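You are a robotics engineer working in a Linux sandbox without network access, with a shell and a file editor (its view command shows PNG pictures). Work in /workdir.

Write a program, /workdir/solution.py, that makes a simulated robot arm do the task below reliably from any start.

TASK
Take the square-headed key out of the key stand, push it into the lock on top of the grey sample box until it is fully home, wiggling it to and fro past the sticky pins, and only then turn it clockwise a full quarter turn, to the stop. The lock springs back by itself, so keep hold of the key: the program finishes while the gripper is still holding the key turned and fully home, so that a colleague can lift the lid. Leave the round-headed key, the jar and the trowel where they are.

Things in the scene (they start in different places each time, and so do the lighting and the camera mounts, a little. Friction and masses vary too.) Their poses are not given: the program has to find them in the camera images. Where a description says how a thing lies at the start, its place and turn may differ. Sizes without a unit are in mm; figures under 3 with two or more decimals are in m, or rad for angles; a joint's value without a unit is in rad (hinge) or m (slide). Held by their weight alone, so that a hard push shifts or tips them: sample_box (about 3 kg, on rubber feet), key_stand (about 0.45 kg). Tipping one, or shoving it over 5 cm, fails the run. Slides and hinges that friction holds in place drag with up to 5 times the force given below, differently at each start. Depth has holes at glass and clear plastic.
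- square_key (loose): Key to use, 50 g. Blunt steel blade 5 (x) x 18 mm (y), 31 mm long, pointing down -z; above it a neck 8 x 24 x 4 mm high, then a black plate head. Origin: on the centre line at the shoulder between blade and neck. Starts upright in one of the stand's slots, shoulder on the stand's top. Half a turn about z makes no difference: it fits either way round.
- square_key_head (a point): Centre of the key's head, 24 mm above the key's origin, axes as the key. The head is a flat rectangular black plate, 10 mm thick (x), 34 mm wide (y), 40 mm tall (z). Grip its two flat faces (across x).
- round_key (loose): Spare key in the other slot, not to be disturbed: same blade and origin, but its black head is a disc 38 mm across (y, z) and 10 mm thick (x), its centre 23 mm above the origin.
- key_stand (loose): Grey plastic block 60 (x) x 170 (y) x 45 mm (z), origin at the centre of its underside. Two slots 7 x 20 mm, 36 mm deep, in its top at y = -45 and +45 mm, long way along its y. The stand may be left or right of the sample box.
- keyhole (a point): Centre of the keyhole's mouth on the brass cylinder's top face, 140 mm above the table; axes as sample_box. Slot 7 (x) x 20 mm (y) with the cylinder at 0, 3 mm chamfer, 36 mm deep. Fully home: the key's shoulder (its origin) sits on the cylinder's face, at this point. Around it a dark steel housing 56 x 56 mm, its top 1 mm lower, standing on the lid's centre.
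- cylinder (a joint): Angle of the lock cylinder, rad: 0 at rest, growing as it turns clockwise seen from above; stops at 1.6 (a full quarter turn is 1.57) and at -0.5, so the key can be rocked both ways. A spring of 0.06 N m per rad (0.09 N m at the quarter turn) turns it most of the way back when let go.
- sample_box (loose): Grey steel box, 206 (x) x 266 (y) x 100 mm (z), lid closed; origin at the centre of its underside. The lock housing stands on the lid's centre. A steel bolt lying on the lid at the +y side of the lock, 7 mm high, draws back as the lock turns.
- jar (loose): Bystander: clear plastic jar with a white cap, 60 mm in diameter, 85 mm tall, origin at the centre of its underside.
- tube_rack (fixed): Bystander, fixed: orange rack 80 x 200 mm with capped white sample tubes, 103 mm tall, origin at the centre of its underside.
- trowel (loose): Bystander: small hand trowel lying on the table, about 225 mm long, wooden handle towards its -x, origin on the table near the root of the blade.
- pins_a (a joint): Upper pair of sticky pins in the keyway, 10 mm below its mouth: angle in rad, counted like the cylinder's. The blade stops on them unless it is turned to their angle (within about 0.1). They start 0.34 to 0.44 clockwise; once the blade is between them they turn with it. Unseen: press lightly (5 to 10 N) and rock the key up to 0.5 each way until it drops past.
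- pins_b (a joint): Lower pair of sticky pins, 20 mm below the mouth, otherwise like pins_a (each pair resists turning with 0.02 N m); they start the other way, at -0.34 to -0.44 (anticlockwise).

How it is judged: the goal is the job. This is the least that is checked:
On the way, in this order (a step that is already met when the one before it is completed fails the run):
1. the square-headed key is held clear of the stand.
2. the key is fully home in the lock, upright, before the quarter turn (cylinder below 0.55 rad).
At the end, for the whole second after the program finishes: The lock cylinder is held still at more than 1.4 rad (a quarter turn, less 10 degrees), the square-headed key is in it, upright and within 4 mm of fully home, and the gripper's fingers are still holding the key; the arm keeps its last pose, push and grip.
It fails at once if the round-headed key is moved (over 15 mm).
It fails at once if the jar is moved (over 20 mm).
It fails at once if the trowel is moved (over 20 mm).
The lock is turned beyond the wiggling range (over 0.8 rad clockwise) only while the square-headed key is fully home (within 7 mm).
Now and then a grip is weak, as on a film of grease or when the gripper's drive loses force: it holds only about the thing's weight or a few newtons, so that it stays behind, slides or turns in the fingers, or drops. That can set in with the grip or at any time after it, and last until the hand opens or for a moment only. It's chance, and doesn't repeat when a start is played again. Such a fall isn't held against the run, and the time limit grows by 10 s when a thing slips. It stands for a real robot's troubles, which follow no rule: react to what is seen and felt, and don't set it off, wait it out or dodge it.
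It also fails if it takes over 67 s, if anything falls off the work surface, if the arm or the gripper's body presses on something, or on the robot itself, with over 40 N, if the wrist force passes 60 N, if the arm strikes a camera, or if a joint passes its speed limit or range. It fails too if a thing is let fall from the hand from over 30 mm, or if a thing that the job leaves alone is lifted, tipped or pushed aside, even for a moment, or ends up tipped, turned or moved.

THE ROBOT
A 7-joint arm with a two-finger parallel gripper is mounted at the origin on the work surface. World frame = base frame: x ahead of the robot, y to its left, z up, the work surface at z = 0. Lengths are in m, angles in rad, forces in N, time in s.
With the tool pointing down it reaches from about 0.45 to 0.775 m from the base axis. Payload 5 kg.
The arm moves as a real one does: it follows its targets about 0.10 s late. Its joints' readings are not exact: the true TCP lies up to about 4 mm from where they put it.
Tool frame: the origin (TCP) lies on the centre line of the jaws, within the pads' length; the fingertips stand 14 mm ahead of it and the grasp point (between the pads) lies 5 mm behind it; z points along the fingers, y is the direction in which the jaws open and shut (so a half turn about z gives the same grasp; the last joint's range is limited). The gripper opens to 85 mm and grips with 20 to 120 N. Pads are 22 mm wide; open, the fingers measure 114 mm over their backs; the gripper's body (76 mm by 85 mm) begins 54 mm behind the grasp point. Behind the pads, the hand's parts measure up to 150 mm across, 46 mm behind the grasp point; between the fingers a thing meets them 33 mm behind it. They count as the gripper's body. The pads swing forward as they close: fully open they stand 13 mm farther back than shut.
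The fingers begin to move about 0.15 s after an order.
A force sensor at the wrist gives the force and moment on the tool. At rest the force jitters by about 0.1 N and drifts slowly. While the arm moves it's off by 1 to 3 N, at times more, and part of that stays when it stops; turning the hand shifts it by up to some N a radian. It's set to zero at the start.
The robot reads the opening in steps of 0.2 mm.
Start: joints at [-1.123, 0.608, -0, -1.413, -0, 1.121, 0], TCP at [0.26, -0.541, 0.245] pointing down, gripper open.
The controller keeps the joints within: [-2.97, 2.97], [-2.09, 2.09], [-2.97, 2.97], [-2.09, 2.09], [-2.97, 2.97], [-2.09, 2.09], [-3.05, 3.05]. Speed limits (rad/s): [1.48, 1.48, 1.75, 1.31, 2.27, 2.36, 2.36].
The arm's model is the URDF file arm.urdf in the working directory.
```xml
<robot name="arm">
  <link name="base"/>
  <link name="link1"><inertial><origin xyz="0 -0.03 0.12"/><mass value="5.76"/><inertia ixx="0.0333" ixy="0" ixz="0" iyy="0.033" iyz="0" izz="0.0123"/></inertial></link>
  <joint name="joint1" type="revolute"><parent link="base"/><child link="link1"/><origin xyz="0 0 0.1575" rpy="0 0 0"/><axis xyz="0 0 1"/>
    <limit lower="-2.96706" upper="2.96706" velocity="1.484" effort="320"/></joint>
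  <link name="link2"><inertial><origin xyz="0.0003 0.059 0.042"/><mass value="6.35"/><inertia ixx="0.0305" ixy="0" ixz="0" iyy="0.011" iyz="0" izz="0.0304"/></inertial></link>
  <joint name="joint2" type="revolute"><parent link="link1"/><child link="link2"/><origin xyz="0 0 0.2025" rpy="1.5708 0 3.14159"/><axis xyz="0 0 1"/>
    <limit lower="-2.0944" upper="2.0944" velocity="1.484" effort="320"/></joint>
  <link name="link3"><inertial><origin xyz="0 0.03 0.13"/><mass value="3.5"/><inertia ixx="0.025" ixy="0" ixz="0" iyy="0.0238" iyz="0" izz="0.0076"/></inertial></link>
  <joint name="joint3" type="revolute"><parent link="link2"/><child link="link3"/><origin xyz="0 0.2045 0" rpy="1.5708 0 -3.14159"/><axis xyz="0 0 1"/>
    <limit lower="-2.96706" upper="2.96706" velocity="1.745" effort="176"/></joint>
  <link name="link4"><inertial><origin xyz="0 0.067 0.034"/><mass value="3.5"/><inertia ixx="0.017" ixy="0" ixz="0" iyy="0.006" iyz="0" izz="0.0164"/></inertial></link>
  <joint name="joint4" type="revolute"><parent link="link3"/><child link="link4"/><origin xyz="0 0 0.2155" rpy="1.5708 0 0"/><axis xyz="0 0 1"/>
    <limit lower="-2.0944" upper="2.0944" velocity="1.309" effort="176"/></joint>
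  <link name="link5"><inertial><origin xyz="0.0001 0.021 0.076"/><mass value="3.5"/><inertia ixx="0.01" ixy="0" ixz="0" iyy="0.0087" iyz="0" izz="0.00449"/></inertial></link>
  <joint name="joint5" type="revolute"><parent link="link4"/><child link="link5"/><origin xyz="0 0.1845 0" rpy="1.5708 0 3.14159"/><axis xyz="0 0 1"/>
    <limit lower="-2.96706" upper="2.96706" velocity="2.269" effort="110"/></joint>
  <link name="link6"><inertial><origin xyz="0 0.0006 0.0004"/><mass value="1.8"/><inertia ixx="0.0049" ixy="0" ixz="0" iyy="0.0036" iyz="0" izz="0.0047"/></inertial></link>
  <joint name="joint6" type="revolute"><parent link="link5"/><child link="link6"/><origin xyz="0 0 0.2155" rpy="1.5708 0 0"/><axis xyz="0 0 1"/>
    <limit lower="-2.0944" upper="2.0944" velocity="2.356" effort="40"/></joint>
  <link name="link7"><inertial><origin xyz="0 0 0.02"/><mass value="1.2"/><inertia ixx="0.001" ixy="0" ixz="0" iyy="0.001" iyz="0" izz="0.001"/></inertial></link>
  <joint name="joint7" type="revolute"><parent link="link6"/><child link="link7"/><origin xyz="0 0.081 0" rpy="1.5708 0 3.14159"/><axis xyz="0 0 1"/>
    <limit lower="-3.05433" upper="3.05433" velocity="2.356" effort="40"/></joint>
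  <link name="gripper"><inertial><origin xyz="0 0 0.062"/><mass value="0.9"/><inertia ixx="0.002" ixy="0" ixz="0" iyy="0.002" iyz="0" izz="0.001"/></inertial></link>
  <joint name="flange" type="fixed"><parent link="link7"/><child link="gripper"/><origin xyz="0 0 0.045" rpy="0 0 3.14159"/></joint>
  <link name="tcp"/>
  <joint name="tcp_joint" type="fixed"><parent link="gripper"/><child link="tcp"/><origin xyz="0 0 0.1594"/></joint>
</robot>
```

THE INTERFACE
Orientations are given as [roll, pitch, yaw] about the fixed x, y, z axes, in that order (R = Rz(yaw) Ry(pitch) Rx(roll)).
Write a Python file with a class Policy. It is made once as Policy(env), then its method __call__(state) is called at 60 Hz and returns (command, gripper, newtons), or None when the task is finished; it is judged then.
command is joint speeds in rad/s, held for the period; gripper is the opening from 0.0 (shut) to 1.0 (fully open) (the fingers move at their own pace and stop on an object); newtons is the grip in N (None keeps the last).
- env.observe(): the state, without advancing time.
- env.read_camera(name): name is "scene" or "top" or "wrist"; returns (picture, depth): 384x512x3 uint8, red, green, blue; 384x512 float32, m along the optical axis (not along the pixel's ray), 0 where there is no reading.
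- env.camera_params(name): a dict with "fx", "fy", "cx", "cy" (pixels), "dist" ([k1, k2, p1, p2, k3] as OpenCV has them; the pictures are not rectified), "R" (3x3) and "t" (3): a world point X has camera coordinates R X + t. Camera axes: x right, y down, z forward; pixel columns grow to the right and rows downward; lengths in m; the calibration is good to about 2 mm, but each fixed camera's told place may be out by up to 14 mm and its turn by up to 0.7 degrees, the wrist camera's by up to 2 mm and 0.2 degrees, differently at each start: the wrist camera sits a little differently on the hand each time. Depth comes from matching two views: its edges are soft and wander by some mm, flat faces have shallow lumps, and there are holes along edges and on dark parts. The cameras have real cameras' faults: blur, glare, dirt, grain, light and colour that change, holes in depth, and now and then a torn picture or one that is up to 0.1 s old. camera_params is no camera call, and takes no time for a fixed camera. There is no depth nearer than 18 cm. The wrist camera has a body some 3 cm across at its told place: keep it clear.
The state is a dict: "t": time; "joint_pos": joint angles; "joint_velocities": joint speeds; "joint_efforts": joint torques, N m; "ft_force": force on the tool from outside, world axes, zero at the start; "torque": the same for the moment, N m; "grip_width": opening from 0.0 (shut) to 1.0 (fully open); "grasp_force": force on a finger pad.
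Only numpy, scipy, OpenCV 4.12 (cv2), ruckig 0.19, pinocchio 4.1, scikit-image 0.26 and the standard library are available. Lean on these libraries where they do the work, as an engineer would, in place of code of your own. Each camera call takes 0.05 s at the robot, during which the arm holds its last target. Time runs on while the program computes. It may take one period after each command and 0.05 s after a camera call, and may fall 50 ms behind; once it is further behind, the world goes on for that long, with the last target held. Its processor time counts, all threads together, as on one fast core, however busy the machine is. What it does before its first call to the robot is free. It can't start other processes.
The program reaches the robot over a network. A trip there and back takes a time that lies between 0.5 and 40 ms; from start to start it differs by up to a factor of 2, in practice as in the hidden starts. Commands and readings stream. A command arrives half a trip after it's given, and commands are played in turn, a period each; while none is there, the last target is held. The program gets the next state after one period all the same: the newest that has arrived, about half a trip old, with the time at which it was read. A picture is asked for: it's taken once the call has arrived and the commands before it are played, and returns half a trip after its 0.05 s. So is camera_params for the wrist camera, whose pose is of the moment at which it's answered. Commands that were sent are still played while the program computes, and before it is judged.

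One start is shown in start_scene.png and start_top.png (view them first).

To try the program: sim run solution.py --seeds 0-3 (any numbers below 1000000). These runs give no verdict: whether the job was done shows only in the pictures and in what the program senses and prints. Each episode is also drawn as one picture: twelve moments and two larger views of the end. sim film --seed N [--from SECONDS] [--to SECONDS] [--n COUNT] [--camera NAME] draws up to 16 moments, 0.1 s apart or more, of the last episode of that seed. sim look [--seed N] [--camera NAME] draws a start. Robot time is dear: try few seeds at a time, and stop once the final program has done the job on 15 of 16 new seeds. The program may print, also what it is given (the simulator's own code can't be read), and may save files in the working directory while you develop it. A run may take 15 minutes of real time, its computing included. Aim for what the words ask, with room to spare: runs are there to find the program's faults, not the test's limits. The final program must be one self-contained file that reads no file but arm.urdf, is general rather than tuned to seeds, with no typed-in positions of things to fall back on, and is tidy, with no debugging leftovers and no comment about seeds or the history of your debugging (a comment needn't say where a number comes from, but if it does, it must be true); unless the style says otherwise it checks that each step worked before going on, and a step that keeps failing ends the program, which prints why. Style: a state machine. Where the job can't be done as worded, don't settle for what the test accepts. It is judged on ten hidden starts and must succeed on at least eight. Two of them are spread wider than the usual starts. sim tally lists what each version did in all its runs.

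View /workdir/start_scene.png

View /workdir/start_top.png

```bash
cd /workdir; ls -la; sim --help; sim run --help; sim look --help; nproc; python -V
```

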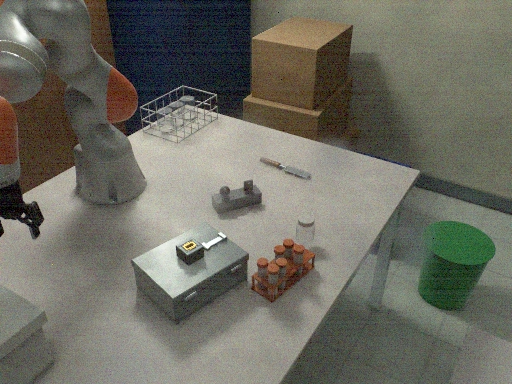

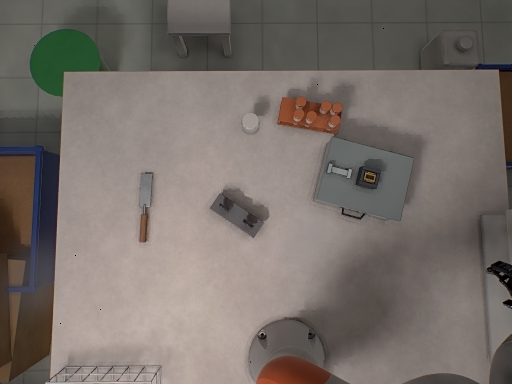

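```text
total 612
drwxr-xr-x  3 agent agent   4096 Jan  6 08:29 .
drwxr-xr-x 23 root  root    4096 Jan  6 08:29 ..
-rw-r--r--  1 agent agent   3293 Jan  1  1970 arm.urdf
drwxr-xr-x  2 agent agent   4096 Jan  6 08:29 pics
-rw-r--r--  1 agent agent 411077 Jan  1  1970 start_scene.png
-rw-r--r--  1 agent agent 194411 Jan  1  1970 start_top.png
usage: sim [-h] {run,look,film,tally} ...

positional arguments:
  {run,look,film,tally}

options:
  -h, --help            show this help message and exit
usage: sim run [-h] [--seeds SEEDS] [--film] program

positional arguments:
  program

options:
  -h, --help     show this help message and exit
  --seeds SEEDS
  --film
usage: sim look [-h] [--seed SEED] [--camera CAMERA]

options:
  -h, --help       show this help message and exit
  --seed SEED
  --camera CAMERA
4
Python 3.13.15
```

```bash
cd /workdir; mkdir -p dev; cat > dev/probe0.py <<'E'
import numpy as np, pickle, time, os
class Policy:
    def __init__(s, env):
        s.env=env
    def __call__(s, st):
        env=s.env
        d={'st':st}
        for n in ['top','scene','wrist']:
            d[n]=(env.read_camera(n), env.camera_params(n))
            print(n, d[n][1], env.observe()['t'])
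        print(st)
        i=0
        while os.path.exists(f'/workdir/dev/p0_{i}.pkl'): i+=1
        pickle.dump(d,open(f'/workdir/dev/p0_{i}.pkl','wb'))
        return None
E
time sim run dev/probe0.py --seeds 0-1; ls pics dev; sim film --help
```

```text
seed 0: ran (1.46 s)
  peaks (forces smoothed over 0.04 s; joint_speed as a share of its limit): {'wrist_N': 0.03, 'joint_speed': 0.0}
  printed:
    top {'fx': 394.696, 'fy': 394.696, 'cx': 253.036, 'cy': 173.66, 'dist': array([0., 0., 0., 0., 0.]), 'R': array([[-0.0130316 , -0.99991429,  0.00126198],
           [-0.99541564,  0.01285335, -0.09477605],
           [ 0.0947517 , -0.00249128, -0.99549782]]), 't': array([0.08866093, 0.57619693, 1.23761827])} 0.05
    scene {'fx': 493.3333333333333, 'fy': 493.3333333333333, 'cx': 255.5, 'cy': 191.5, 'dist': array([0., 0., 0., 0., 0.]), 'R': array([[ 8.48908863e-01,  5.28538750e-01,  7.29340217e-04],
           [ 3.05457041e-01, -4.89480649e-01, -8.16764770e-01],
           [-4.31334833e-01,  6.93581635e-01, -5.76970344e-01]]), 't': array([-0.52216605, -0.02576052,  1.89086816])} 0.1
    wrist {'fx': 349.0133333333333, 'fy': 350.51733333333334, 'cx': 255.5, 'cy': 191.5, 'dist': array([-0.05181,  0.055  ,  0.     ,  0.     ,  0.     ]), 'R': array([[-0.90114794, -0.43351013, -0.00116562],
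           [-0.41533378,  0.86258764,  0.28886055],
           [-0.12421852,  0.26079021, -0.95737048]]), 't': array([-0.01447429,  0.53686256,  0.55282024])} 0.1583
    {'t': 0.0, 'joint_pos': array([-1.12301797e+00,  6.07790089e-01,  3.45722071e-05, -1.41319270e+00,
           -1.22690586e-07,  1.12055259e+00,  3.41569809e-05]), 'joint_velocities': array([-1.86584769e-03, -3.89098103e-04, -1.53488099e-03, -9.62882495e-05,
            8.82700913e-04,  2.16158373e-03,  1.94621686e-04]), 'joint_efforts': array([-1.94134521e-02, -5.83370170e+01, -3.52831853e-01,  2.39206314e+01,
           -6.35807082e-01, -1.43898283e-03,  1.91339393e-02]), 'ft_force': array([0., 0., 0.]), 'torque': array([-0.0021255 , -0.00137485, -0.00319708]), 'grasp_force': 0.0, 'grip_width': 1.0009133489461357}
seed 1: ran (1.45 s)
  peaks (forces smoothed over 0.04 s; joint_speed as a share of its limit): {'wrist_N': 0.03, 'joint_speed': 0.0}
  printed:
    top {'fx': 394.696, 'fy': 394.696, 'cx': 253.036, 'cy': 173.66, 'dist': array([0., 0., 0., 0., 0.]), 'R': array([[-0.01981594, -0.99976942, -0.00827219],
           [-0.99431679,  0.02057214, -0.10445528],
           [ 0.10460137,  0.0061553 , -0.99449518]]), 't': array([0.11718629, 0.56150823, 1.2485024 ])} 0.05
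    scene {'fx': 493.3333333333333, 'fy': 493.3333333333333, 'cx': 255.5, 'cy': 191.5, 'dist': array([0., 0., 0., 0., 0.]), 'R': array([[ 0.84913282,  0.52807469,  0.01051548],
           [ 0.3029921 , -0.47070436, -0.82863333],
           [-0.43263061,  0.70680586, -0.55969298]]), 't': array([-0.52816297, -0.03927746,  1.87830097])} 0.1
    wrist {'fx': 349.0133333333333, 'fy': 350.51733333333334, 'cx': 255.5, 'cy': 191.5, 'dist': array([-0.05181,  0.055  ,  0.     ,  0.     ,  0.     ]), 'R': array([[-0.90114796, -0.43351008, -0.00116562],
           [-0.41533375,  0.8625877 ,  0.2888604 ],
           [-0.12421844,  0.26079008, -0.95737052]]), 't': array([-0.01447477,  0.53686255,  0.55282051])} 0.15
    {'t': 0.0, 'joint_pos': array([-1.12299616e+00,  6.07810080e-01,  4.15011088e-06, -1.41321441e+00,
            6.03960469e-06,  1.12061029e+00, -8.96074142e-06]), 'joint_velocities': array([-0.00161549,  0.00024673,  0.00173156,  0.00138483,  0.00109761,
            0.00086202,  0.00068512]), 'joint_efforts': array([-1.66189440e-02, -5.83162232e+01, -3.42835518e-01,  2.39453840e+01,
           -6.17284234e-01,  6.54729077e-03,  1.88083645e-02]), 'ft_force': array([0., 0., 0.]), 'torque': array([ 0.00315491, -0.0072183 ,  0.00213561]), 'grasp_force': 0.0, 'grip_width': 1.0009133489461357}
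2 run
dev:
p0_0.pkl
p0_1.pkl
probe0.py

pics:
usage: sim film [-h] [--seed SEED] [--from START] [--to STOP] [--n N]
                [--camera CAMERA]

options:
  -h, --help       show this help message and exit
  --seed SEED
  --from START
  --to STOP
  --n N
  --camera CAMERA

real	0m3.191s
user	0m0.021s
sys	0m0.007s
```

```bash
cd /workdir; for s in 2 3 4 5 6 7; do sim look --seed $s --camera top; done; ls pics; cat > dev/v0.py <<'E'
import pickle,numpy as np,cv2,pinocchio as pin
m=pin.buildModelFromUrdf('arm.urdf');D=m.createData()
rows=[]
for i in range(2):
    d=pickle.load(open(f'dev/p0_{i}.pkl','rb'))
    pin.framesForwardKinematics(m,D,d['st']['joint_pos']);T=D.oMf[m.getFrameId('tcp')].homogeneous
    c=d['wrist'][1];C=np.eye(4);C[:3,:3]=c['R'];C[:3,3]=c['t']
    np.set_printoptions(precision=4,suppress=True)
    print(T);print(np.linalg.inv(T)@np.linalg.inv(C))
    for n in ['top','scene','wrist']:
        (im,dp),c=d[n]
        v,u=np.mgrid[:384,:512]
        P=np.stack([(u-c['cx'])/c['fx']*dp,(v-c['cy'])/c['fy']*dp,dp],-1)
        W=(P-c['t'])@c['R']
        print(n,-c['R'].T@c['t'])
        h=cv2.applyColorMap(np.clip((W[...,2]+.02)/.18*255,0,255).astype('u1'),cv2.COLORMAP_TURBO);h[dp==0]=0
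        rows.append(np.hstack([im[...,::-1],h]))
cv2.imwrite('dev/a.png',np.hstack([np.vstack(rows[:3]),np.vstack(rows[3:])]))
E
python dev/v0.py
```

View /workdir/dev/a.png

```text
picture: /workdir/pics/look_1.png
picture: /workdir/pics/look_2.png
picture: /workdir/pics/look_3.png
picture: /workdir/pics/look_4.png
picture: /workdir/pics/look_5.png
picture: /workdir/pics/look_6.png
look_1.png
look_2.png
look_3.png
look_4.png
look_5.png
look_6.png
[[ 0.433  -0.9014 -0.      0.2598]
 [-0.9014 -0.433   0.     -0.5408]
 [-0.     -0.     -1.      0.2453]
 [ 0.      0.      0.      1.    ]]
[[ 0.0006 -0.9574 -0.2888  0.0737]
 [ 1.      0.0009 -0.0009  0.0145]
 [ 0.0012 -0.2888  0.9574 -0.1289]
 [ 0.      0.      0.      1.    ]]
top [0.43   0.0979 1.3013]
scene [ 1.273  -1.0672  1.0243]
wrist [ 0.2786 -0.6135  0.3742]
[[ 0.433  -0.9014  0.      0.2598]
 [-0.9014 -0.433  -0.     -0.5408]
 [ 0.0001 -0.     -1.      0.2453]
 [ 0.      0.      0.      1.    ]]
[[ 0.0006 -0.9574 -0.2889  0.0737]
 [ 1.      0.0009 -0.0009  0.0145]
 [ 0.0011 -0.2889  0.9574 -0.1288]
 [ 0.      0.      0.      1.    ]]
top [0.4574 0.0843 1.2865]
scene [ 1.2667 -1.0481  1.0703]
wrist [ 0.2786 -0.6135  0.3742]
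```

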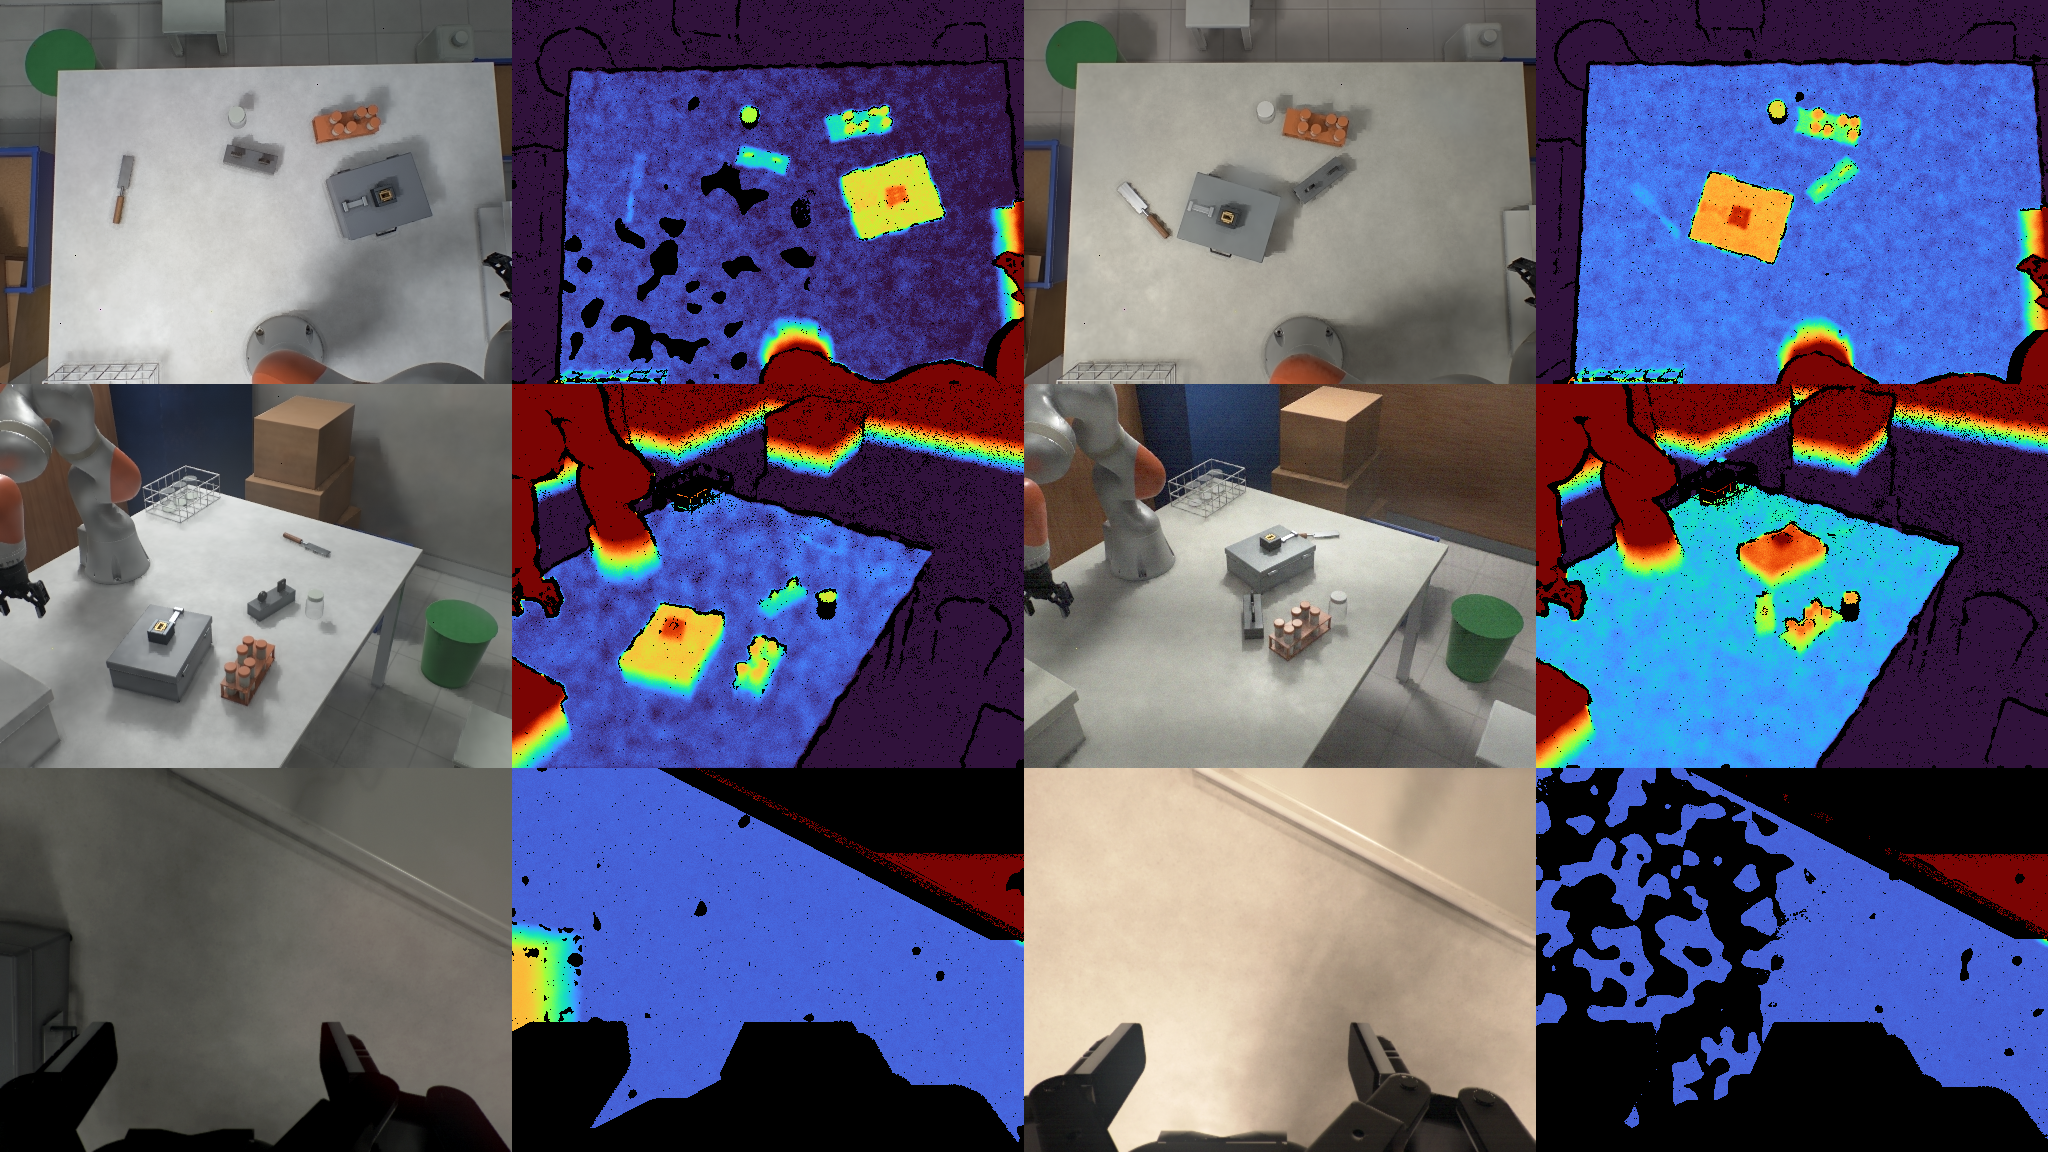

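```bash
cd /workdir; python -c "
import cv2,numpy as np
a=[cv2.imread(f'pics/look_{i}.png') for i in range(1,7)];print(a[0].shape)
cv2.imwrite('dev/a.png',np.vstack([np.hstack(a[:3]),np.hstack(a[3:])]))"
```

View /workdir/dev/a.png

```text
(384, 512, 3)
```

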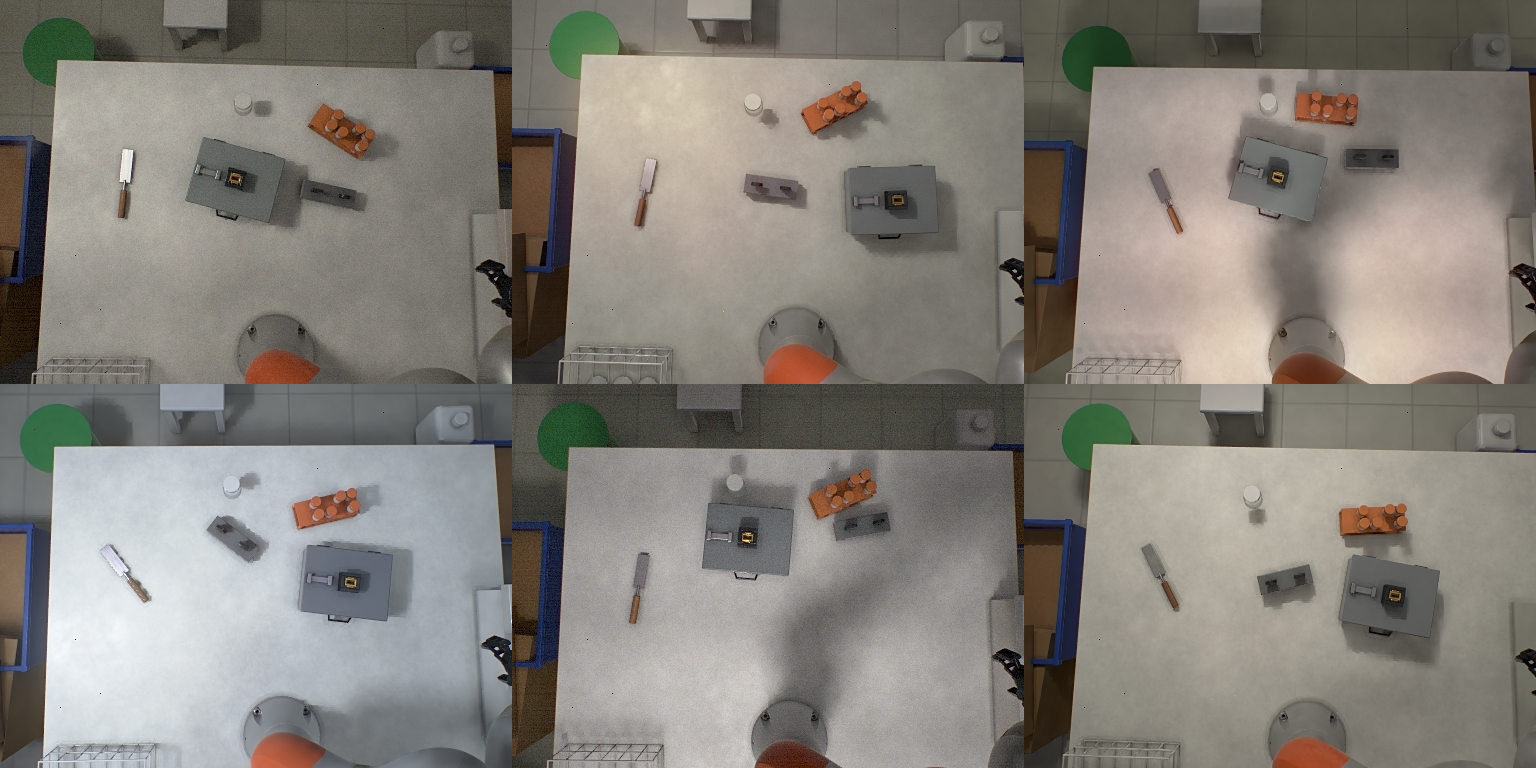

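```bash
cd /workdir; cat > dev/core.py <<'E'
import cv2
import numpy as np
import pinocchio as pin
from ruckig import InputParameter, Ruckig, Trajectory
from scipy.spatial.transform import Rotation

cv2.setNumThreads(1)
DT = 1 / 60
Q_LIMIT = np.array([2.97, 2.09, 2.97, 2.09, 2.97, 2.09, 3.05])
V_LIMIT = np.array([1.48, 1.48, 1.75, 1.31, 2.27, 2.36, 2.36])

def rot_z(a):
    c, s = np.cos(a), np.sin(a)
    return np.array([[c, -s, 0], [s, c, 0], [0, 0, 1.0]])

def pointing_down(yaw):
    return rot_z(yaw) @ np.diag([1.0, -1.0, -1.0])

def wrap(a, period=2*np.pi):
    return (a + period/2) % period - period/2

class Arm:
    def __init__(self):
        self.model = pin.buildModelFromUrdf("arm.urdf")
        self.data = self.model.createData()
        self.tcp = self.model.getFrameId("tcp")
    def fk(self, q):
        pin.framesForwardKinematics(self.model, self.data, q)
        pose = self.data.oMf[self.tcp]
        return pose.translation.copy(), pose.rotation.copy()
    def ik(self, p, R, q, steps=3):
        q = q.copy()
        for _ in range(steps):
            p_now, R_now = self.fk(q)
            error = np.r_[p - p_now, pin.log3(R @ R_now.T), -q[2]]
            J = pin.computeFrameJacobian(self.model, self.data, q, self.tcp, pin.LOCAL_WORLD_ALIGNED)
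            J = np.vstack([J, np.eye(7)[2]])
            step = np.linalg.solve(J.T @ J + 1e-6 * np.eye(7), J.T @ error)
            q += step / max(1.0, np.abs(step).max() / 0.3)
        return q
    def solve(self, p, R, margin=0.08):
        azimuth = np.arctan2(p[1], p[0])
        roll = wrap(azimuth - np.arctan2(R[1, 0], R[0, 0]))
        q = self.ik(p, R, np.array([azimuth, 0.7, 0, -1.4, 0, 1.05, roll]), 30)
        ok = np.linalg.norm(self.fk(q)[0] - p) < 1e-4 and (np.abs(q) < Q_LIMIT - margin).all() and q[3] < -0.25
        return q if ok else None

class View:
    def __init__(self, image, depth, params):
        self.image, self.depth = image, depth
        self.R, self.t = np.array(params["R"]), np.array(params["t"])
        self.K = np.array([[params["fx"], 0, params["cx"]], [0, params["fy"], params["cy"]], [0, 0, 1]])
        self.dist = np.array(params["dist"], float)
        self.centre = -self.R.T @ self.t
    def project(self, X):
        c = X @ self.R.T + self.t
        xy = c[..., :2] / c[..., 2:]
        r2 = (xy ** 2).sum(-1, keepdims=True)
        k1, k2, _, _, k3 = self.dist
        return xy * (1 + r2 * (k1 + r2 * (k2 + r2 * k3))) * self.K.diagonal()[:2] + self.K[:2, 2]
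    def rays(self, uv):
        xy = cv2.undistortPoints(np.asarray(uv, float).reshape(-1, 1, 2), self.K, self.dist)[:, 0]
        return np.c_[xy, np.ones(len(xy))] @ self.R
    def cloud(self, stride=1):
        v, u = np.nonzero(self.depth[::stride, ::stride] > 0)
        v, u = v * stride, u * stride
        return self.centre + self.rays(np.c_[u, v]) * self.depth[v, u, None], self.image[v, u]

CELL = 0.005
def survey(view):
    P, rgb = view.cloud()
    r = np.hypot(P[:, 0], P[:, 1])
    keep = (r > 0.25) & (P[:, 0] > 0.15) & (P[:, 0] < 0.95) & (np.abs(P[:, 1]) < 0.6) & (P[:, 2] > -0.06)
    P, rgb = P[keep], rgb[keep].astype(float)
    A = np.c_[P[:, :2], np.ones(len(P))]
    plane = np.array([0, 0, np.median(P[:, 2])])
    for band in (0.025, 0.012, 0.007):
        on = np.abs(P[:, 2] - A @ plane) < band
        plane = np.linalg.lstsq(A[on], P[on, 2], rcond=None)[0]
    h = P[:, 2] - A @ plane
    origin = np.array([0.15, -0.6]); shape = (161, 241)
    cell = np.ravel_multi_index(np.round((P[:, :2] - origin) / CELL).astype(int).T, shape)
    count = np.maximum(np.bincount(cell, minlength=shape[0]*shape[1]), 1)
    def grid(values):
        return (np.bincount(cell, values, len(count)) / count).reshape(shape).astype(np.float32)
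    orange = rgb[:, 0] > 1.5 * rgb[:, 2] + 15
    def best(inside, outside, size):
        n = int(np.hypot(*size) / 2 / CELL) + 5
        gx, gy = np.mgrid[-n:n + 1, -n:n + 1] * CELL
        found = []
        for yaw in np.arange(-90, 90, 4) * np.pi / 180:
            c, s = np.cos(yaw), np.sin(yaw)
            d = np.maximum(np.abs(c * gx + s * gy) - size[0] / 2, np.abs(c * gy - s * gx) - size[1] / 2)
            core = np.clip(0.5 - d / CELL, 0, 1); ring = np.clip(4 - d / CELL, 0, 1) - core
            score = cv2.filter2D(inside, -1, ((core - ring) / core.sum()).astype(np.float32), borderType=cv2.BORDER_CONSTANT)
            score -= cv2.filter2D(outside, -1, (core / core.sum()).astype(np.float32), borderType=cv2.BORDER_CONSTANT)
            i = np.unravel_index(score.argmax(), shape)
            found.append((score[i], *(origin + CELL * np.array(i)), yaw))
        return max(found)
    lid = (h > 0.08) & (h < 0.16) & ~orange
    box = best(grid(lid), grid(h < 0.06), (0.206, 0.266))
    block = (h > 0.025) & (h < 0.08) & ~orange
    stand = best(grid(block), grid((h < 0.015) | (h > 0.095) | orange), (0.06, 0.17))
    return box, stand

class Base:
    def __init__(self, env):
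        self.env = env; self.arm = Arm(); self.q = None; self.opening = 1.0; self.newtons = 60
        self.steps = self.run()
    def __call__(self, state):
        self.state = state
        if self.q is None: self.q = np.array(state["joint_pos"])
        target = next(self.steps, None)
        if target is None: return None
        v = (target - self.q) / DT
        v /= max(1.0, (np.abs(v) / (0.85 * V_LIMIT)).max())
        self.q = self.q + v * DT
        return v, self.opening, self.newtons
    def wait(self, s):
        for _ in range(round(s / DT)): yield self.q
    def profile(self, a, b, v, acc):
        n = len(a); inp = InputParameter(n)
        inp.current_position, inp.target_position = list(a), list(b)
        inp.max_velocity, inp.max_acceleration, inp.max_jerk = list(v), list(acc), [6 * x for x in acc]
        tr = Trajectory(n); Ruckig(n).calculate(inp, tr)
        for t in np.arange(DT, tr.duration + DT, DT):
            yield np.array(tr.at_time(min(t, tr.duration))[0])
    def move_joints(self, q):
        q0 = self.q.copy(); d = np.abs(q - q0) + 1e-6
        for s in self.profile([0], [1], [(0.7 * V_LIMIT / d).min()], [(2 * V_LIMIT / d).min()]):
            yield q0 + s * (q - q0)
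    def move_line(self, p, R, speed=0.25, acc=0.8):
        p0, R0 = self.arm.fk(self.q); w = pin.log3(R @ R0.T)
        d, a = np.linalg.norm(p - p0) + 1e-6, np.linalg.norm(w) + 1e-6
        for (s,) in self.profile([0], [1], [min(speed / d, 1.2 / a)], [min(acc / d, 4 / a)]):
            yield self.arm.ik(p0 + s * (p - p0), pin.exp3(s * w) @ R0, self.q)
E
cat > dev/t1.py <<'E'
import sys;sys.path.insert(0,'dev')
from core import *
import pickle,time
for i in range(2):
    d=pickle.load(open(f'dev/p0_{i}.pkl','rb'));(im,dp),c=d['top']
    t=time.time();print(survey(View(im,dp,c)),time.time()-t)
E
python dev/t1.py
cat dev/core.py > dev/probe1.py; cat >> dev/probe1.py <<'E'
import pickle,os
class Policy(Base):
    def snap(self,name,cam='wrist'):
        im,dp=self.env.read_camera(cam);c=self.env.camera_params(cam)
        self.log[name]=(im,dp,c,self.state['joint_pos'],self.q.copy())
        print(name,round(self.state['t'],2),np.round(self.state['joint_pos']-self.q,4),np.round(self.state['ft_force'],2))
        return View(im,dp,c)
    def run(self):
        self.log={}
        box,stand=survey(self.snap('top','top'));print(box,stand)
        self.log['coarse']=(box,stand)
        R=pointing_down(box[3]+np.pi/2)
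        yield from self.move_joints(self.arm.solve(np.array([box[1],box[2],0.225]),R))
        yield from self.wait(0.4); self.snap('lock')
        R=pointing_down(stand[3]+np.pi/2); c=np.array([stand[1],stand[2],0.069])
        side=-1 if np.hypot(*c[:2])>0.6 else 1
        ax=rot_z(stand[3])
        Rt=pin.exp3(ax[:,1]*side*0.3)@R
        p=c+ax[:,0]*side*0.09+np.array([0,0,0.11])
        yield from self.move_line(p+[0,0,0.04],Rt)
        yield from self.move_line(p,Rt)
        yield from self.wait(0.4); self.snap('obl')
        yield from self.move_line(c+ax[:,1]*0.045+[0,0,0.075],R)
        self.opening=0.5
        yield from self.wait(0.7); self.snap('pre')
        i=0
        while os.path.exists(f'/workdir/dev/p1_{i}.pkl'): i+=1
        pickle.dump(self.log,open(f'/workdir/dev/p1_{i}.pkl','wb'))
E
sim run dev/probe1.py --seeds 0,1,6 || sim run dev/probe1.py --seeds 0-2
```

```text
((np.float32(0.91568416), np.float64(0.485), np.float64(-0.29), np.float64(0.24434609527920614)), (np.float32(0.8169239), np.float64(0.615), np.float64(0.11499999999999999), np.float64(-0.24434609527920614))) 0.44615888595581055
((np.float32(0.93346053), np.float64(0.44499999999999995), np.float64(0.2300000000000001), np.float64(-0.3141592653589793)), (np.float32(0.85978764), np.float64(0.555), np.float64(-0.05499999999999994), np.float64(0.6632251157578452))) 0.44025206565856934
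seed 0: ran (8.75 s, 0.46 s of it while the program computed)
  peaks (forces smoothed over 0.04 s; joint_speed as a share of its limit): {'wrist_N': 3.65, 'joint_speed': 0.85}
  printed:
    top 0.0 [0. 0. 0. 0. 0. 0. 0.] [0. 0. 0.]
    (np.float32(0.93346053), np.float64(0.44499999999999995), np.float64(0.2300000000000001), np.float64(-0.3141592653589793)) (np.float32(0.85978764), np.float64(0.555), np.float64(-0.05499999999999994), np.float64(0.6632251157578452))
    lock 2.98 [ 0.      0.     -0.0001  0.      0.      0.0001 -0.    ] [-0.53 -0.9  -0.07]
    obl 5.73 [ 0. -0. -0. -0. -0.  0. -0.] [-0.04 -0.98  0.21]
    pre 7.4 [ 0. -0. -0.  0. -0.  0. -0.] [-0.09 -0.92  0.02]
seed 1: ran (9.21 s, 0.48 s of it while the program computed)
  peaks (forces smoothed over 0.04 s; joint_speed as a share of its limit): {'wrist_N': 2.7, 'joint_speed': 0.85}
  printed:
    top 0.0 [0. 0. 0. 0. 0. 0. 0.] [0. 0. 0.]
    (np.float32(0.91568416), np.float64(0.485), np.float64(-0.29), np.float64(0.24434609527920614)) (np.float32(0.8169239), np.float64(0.615), np.float64(0.11499999999999999), np.float64(-0.24434609527920614))
    lock 2.88 [-0.      0.     -0.      0.     -0.     -0.      0.0001] [-0.49  0.7  -0.02]
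    obl 6.18 [-0. -0. -0.  0.  0. -0.  0.] [-0.27  0.65  0.08]
    pre 7.86 [ 0. -0.  0. -0.  0.  0.  0.] [-0.26  0.59  0.01]
seed 6: ran (8.88 s, 0.47 s of it while the program computed)
  peaks (forces smoothed over 0.04 s; joint_speed as a share of its limit): {'wrist_N': 3.96, 'joint_speed': 0.81}
  printed:
    top 0.0 [0. 0. 0. 0. 0. 0. 0.] [0. 0. 0.]
    (np.float32(0.91831), np.float64(0.63), np.float64(0.13), np.float64(-0.03490658503988659)) (np.float32(0.8294081), np.float64(0.685), np.float64(-0.24), np.float64(0.17453292519943295))
    lock 2.73 [ 0.  0. -0.  0.  0. -0.  0.] [-0.32 -0.5  -0.04]
    obl 5.86 [ 0.  0. -0.  0.  0. -0. -0.] [-0.35 -0.47  0.09]
    pre 7.53 [ 0.  0. -0.  0.  0. -0.  0.] [-0.39 -0.51  0.06]
seed 0 drawn, picture: /workdir/pics/film_5_0.png
seed 1 drawn, picture: /workdir/pics/film_5_1.png
seed 6 drawn, picture: /workdir/pics/film_5_6.png
3 run
```

```bash
cd /workdir; cat > dev/v1.py <<'E'
import sys;sys.path.insert(0,'dev')
from core import *
import pickle
rows=[]
for i in range(3):
    d=pickle.load(open(f'dev/p1_{i}.pkl','rb'));r=[];r2=[]
    for n in ['lock','obl','pre']:
        im,dp,c=d[n][:3];v=View(im,dp,c)
        P,_=v.cloud();H=np.zeros(dp.shape);H[dp>0]=P[:,2]
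        h=cv2.applyColorMap(np.clip((H+.02)/.18*255,0,255).astype('u1'),cv2.COLORMAP_TURBO);h[dp==0]=0
        r.append(im[...,::-1]);r2.append(h)
    rows.append(np.hstack(r));
    if i<2: rows.append(np.hstack(r2))
cv2.imwrite('dev/a.png',np.vstack(rows))
E
python dev/v1.py
```

View /workdir/dev/a.png

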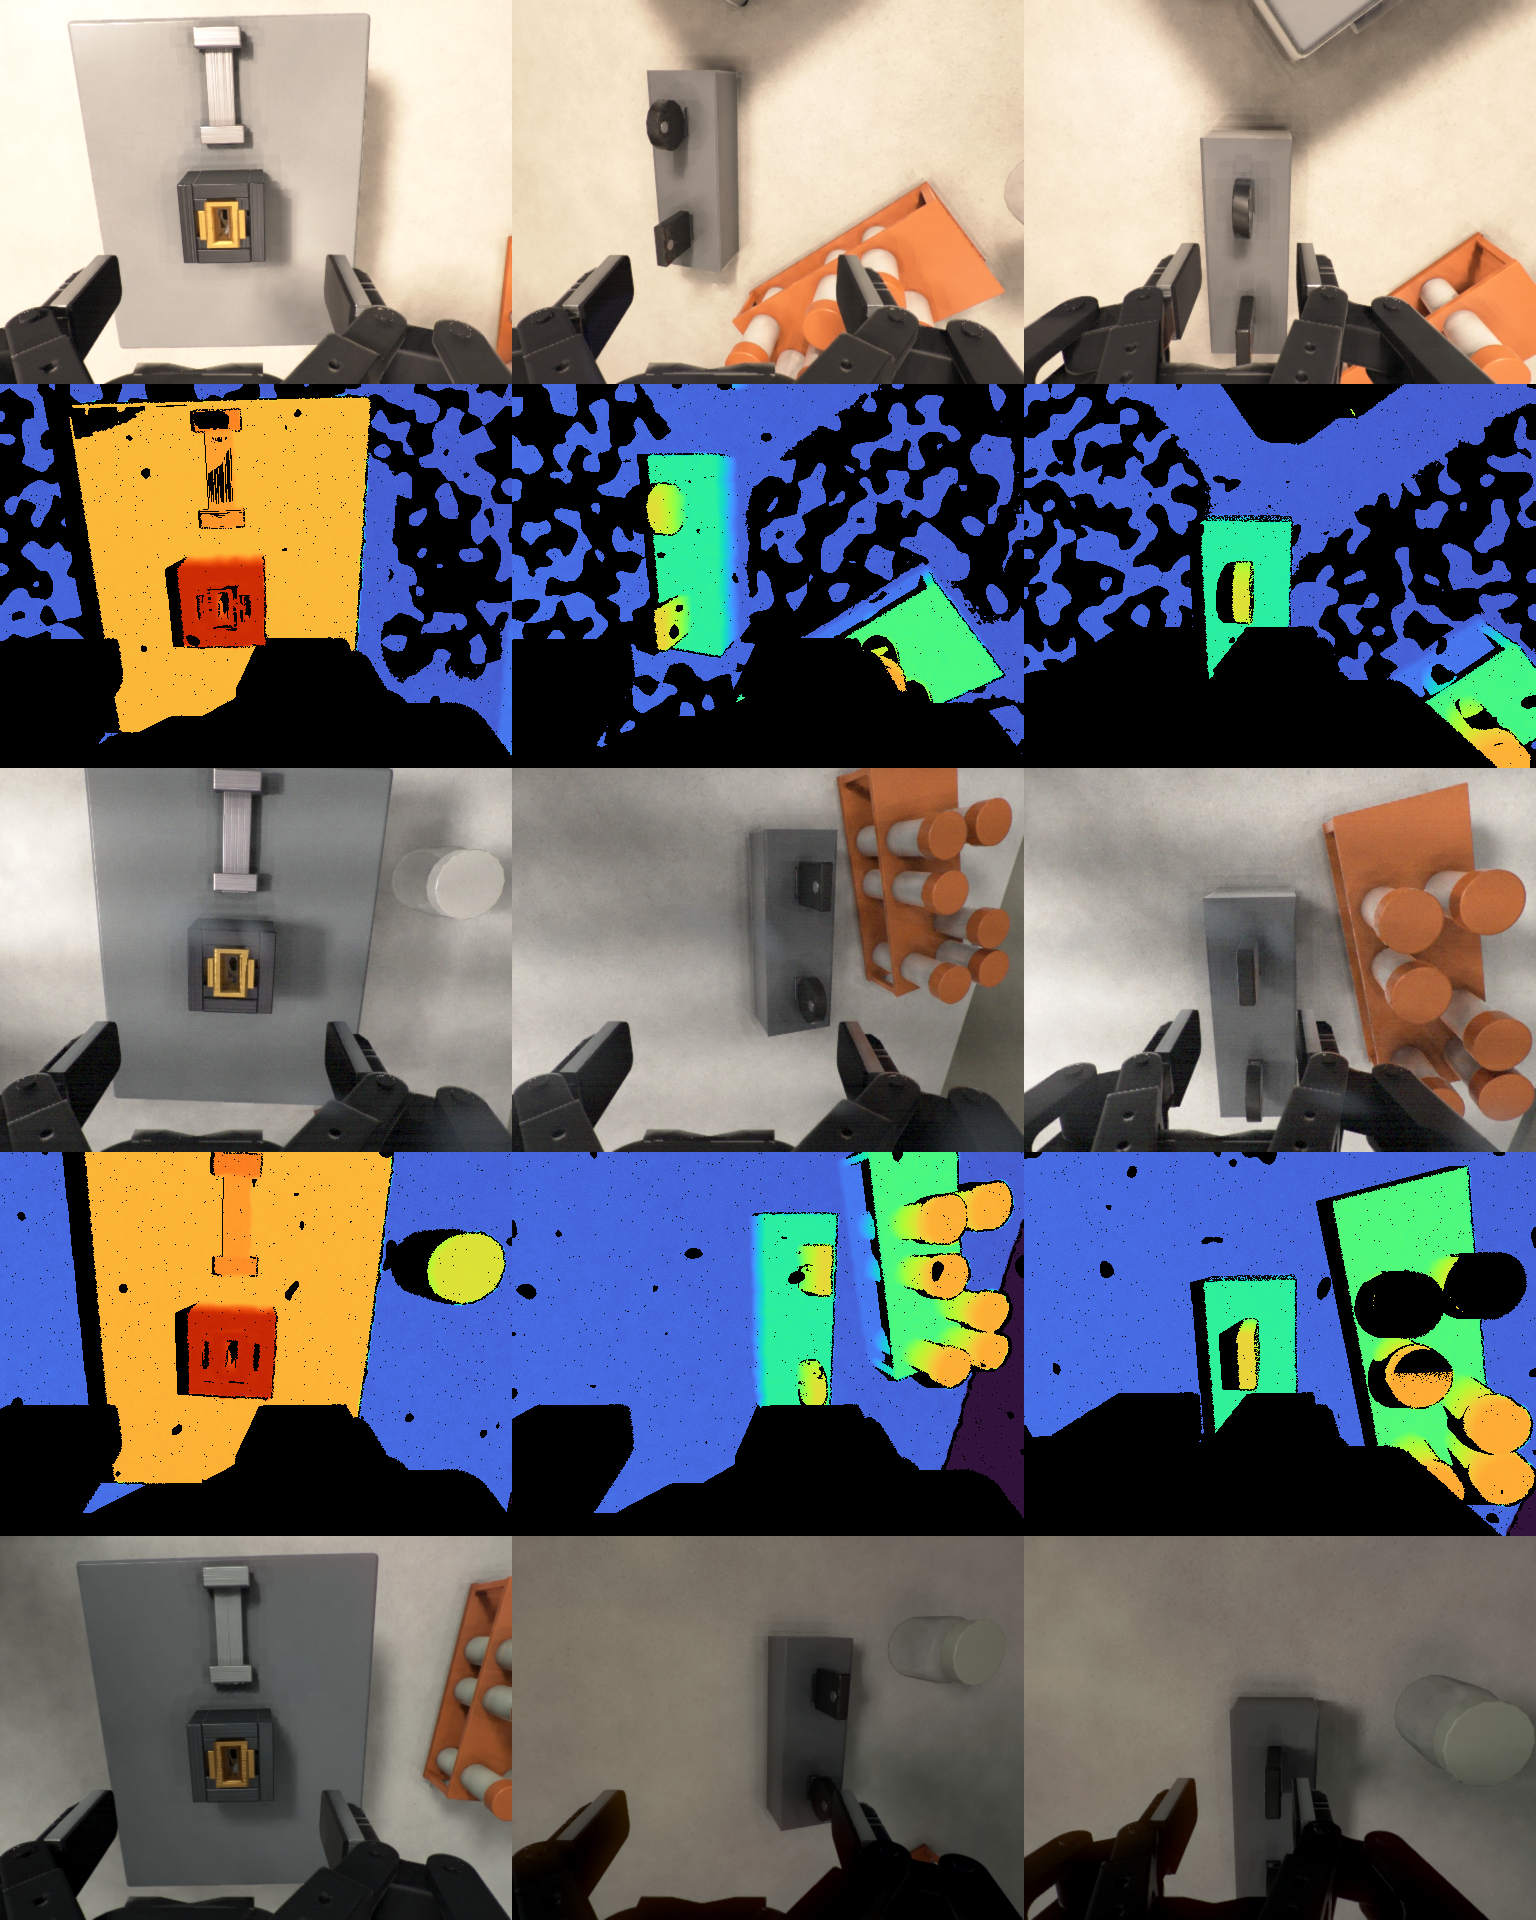

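```bash
cd /workdir; cat > dev/v2.py <<'E'
import sys;sys.path.insert(0,'dev')
from core import *
import pickle
rows=[]
for i in range(3):
    d=pickle.load(open(f'dev/p1_{i}.pkl','rb'));box,stand=d['coarse']
    for n in ['lock','obl','pre']:
        v=View(*d[n][:3]);P,_=v.cloud()
        print(i,n,[ (z,round(1000*np.median(P[abs(P[:,2]-z)<.008,2]-z),2),round(1000*np.std(P[abs(P[:,2]-z)<.008,2]),2)) for z in ([0,.1,.139] if n=='lock' else [0,.045])])
    v=View(*d['lock'][:3]);P,_=v.cloud();top=P[abs(P[:,2]-.139)<.006];c=np.median(top,0)
    gx,gy=np.mgrid[-200:200,-200:200]*.0002
    X=np.stack([gx,gy,0*gx+.001],-1)@rot_z(box[3]).T+c
    uv=v.project(X).astype('f4');im=cv2.remap(v.image,uv[...,0],uv[...,1],cv2.INTER_CUBIC)
    f=im.astype('f4');y=(f[...,0]+f[...,1])/2-f[...,2];y=y/(f.mean(-1)+20)
    rows.append(np.hstack([im[...,::-1],cv2.cvtColor(np.clip(y*200+50,0,255).astype('u1'),cv2.COLOR_GRAY2BGR)]+[cv2.resize(cv2.convertScaleAbs(d[n][0],alpha=110/np.median(d[n][0][120:250,200:300]))[70:290,130:350,::-1],(400,400),interpolation=cv2.INTER_CUBIC) for n in ['obl','pre']]))
cv2.imwrite('dev/a.png',np.vstack(rows))
E
python dev/v2.py
```

View /workdir/dev/a.png

```text
0 lock [(0, np.float64(-0.0), np.float64(1.46)), (0.1, np.float64(0.67), np.float64(1.23)), (0.139, np.float64(0.71), np.float64(1.69))]
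0 obl [(0, np.float64(1.27), np.float64(1.66)), (0.045, np.float64(2.15), np.float64(3.28))]
0 pre [(0, np.float64(0.38), np.float64(1.52)), (0.045, np.float64(1.24), np.float64(3.18))]
1 lock [(0, np.float64(2.13), np.float64(1.06)), (0.1, np.float64(2.27), np.float64(0.98)), (0.139, np.float64(2.41), np.float64(1.86))]
1 obl [(0, np.float64(1.86), np.float64(1.42)), (0.045, np.float64(1.71), np.float64(3.32))]
1 pre [(0, np.float64(2.29), np.float64(1.11)), (0.045, np.float64(2.52), np.float64(2.29))]
2 lock [(0, np.float64(0.29), np.float64(1.76)), (0.1, np.float64(0.81), np.float64(1.4)), (0.139, np.float64(0.78), np.float64(1.61))]
2 obl [(0, np.float64(-0.18), np.float64(1.02)), (0.045, np.float64(-0.18), np.float64(1.61))]
2 pre [(0, np.float64(0.57), np.float64(0.88)), (0.045, np.float64(0.74), np.float64(1.47))]
```

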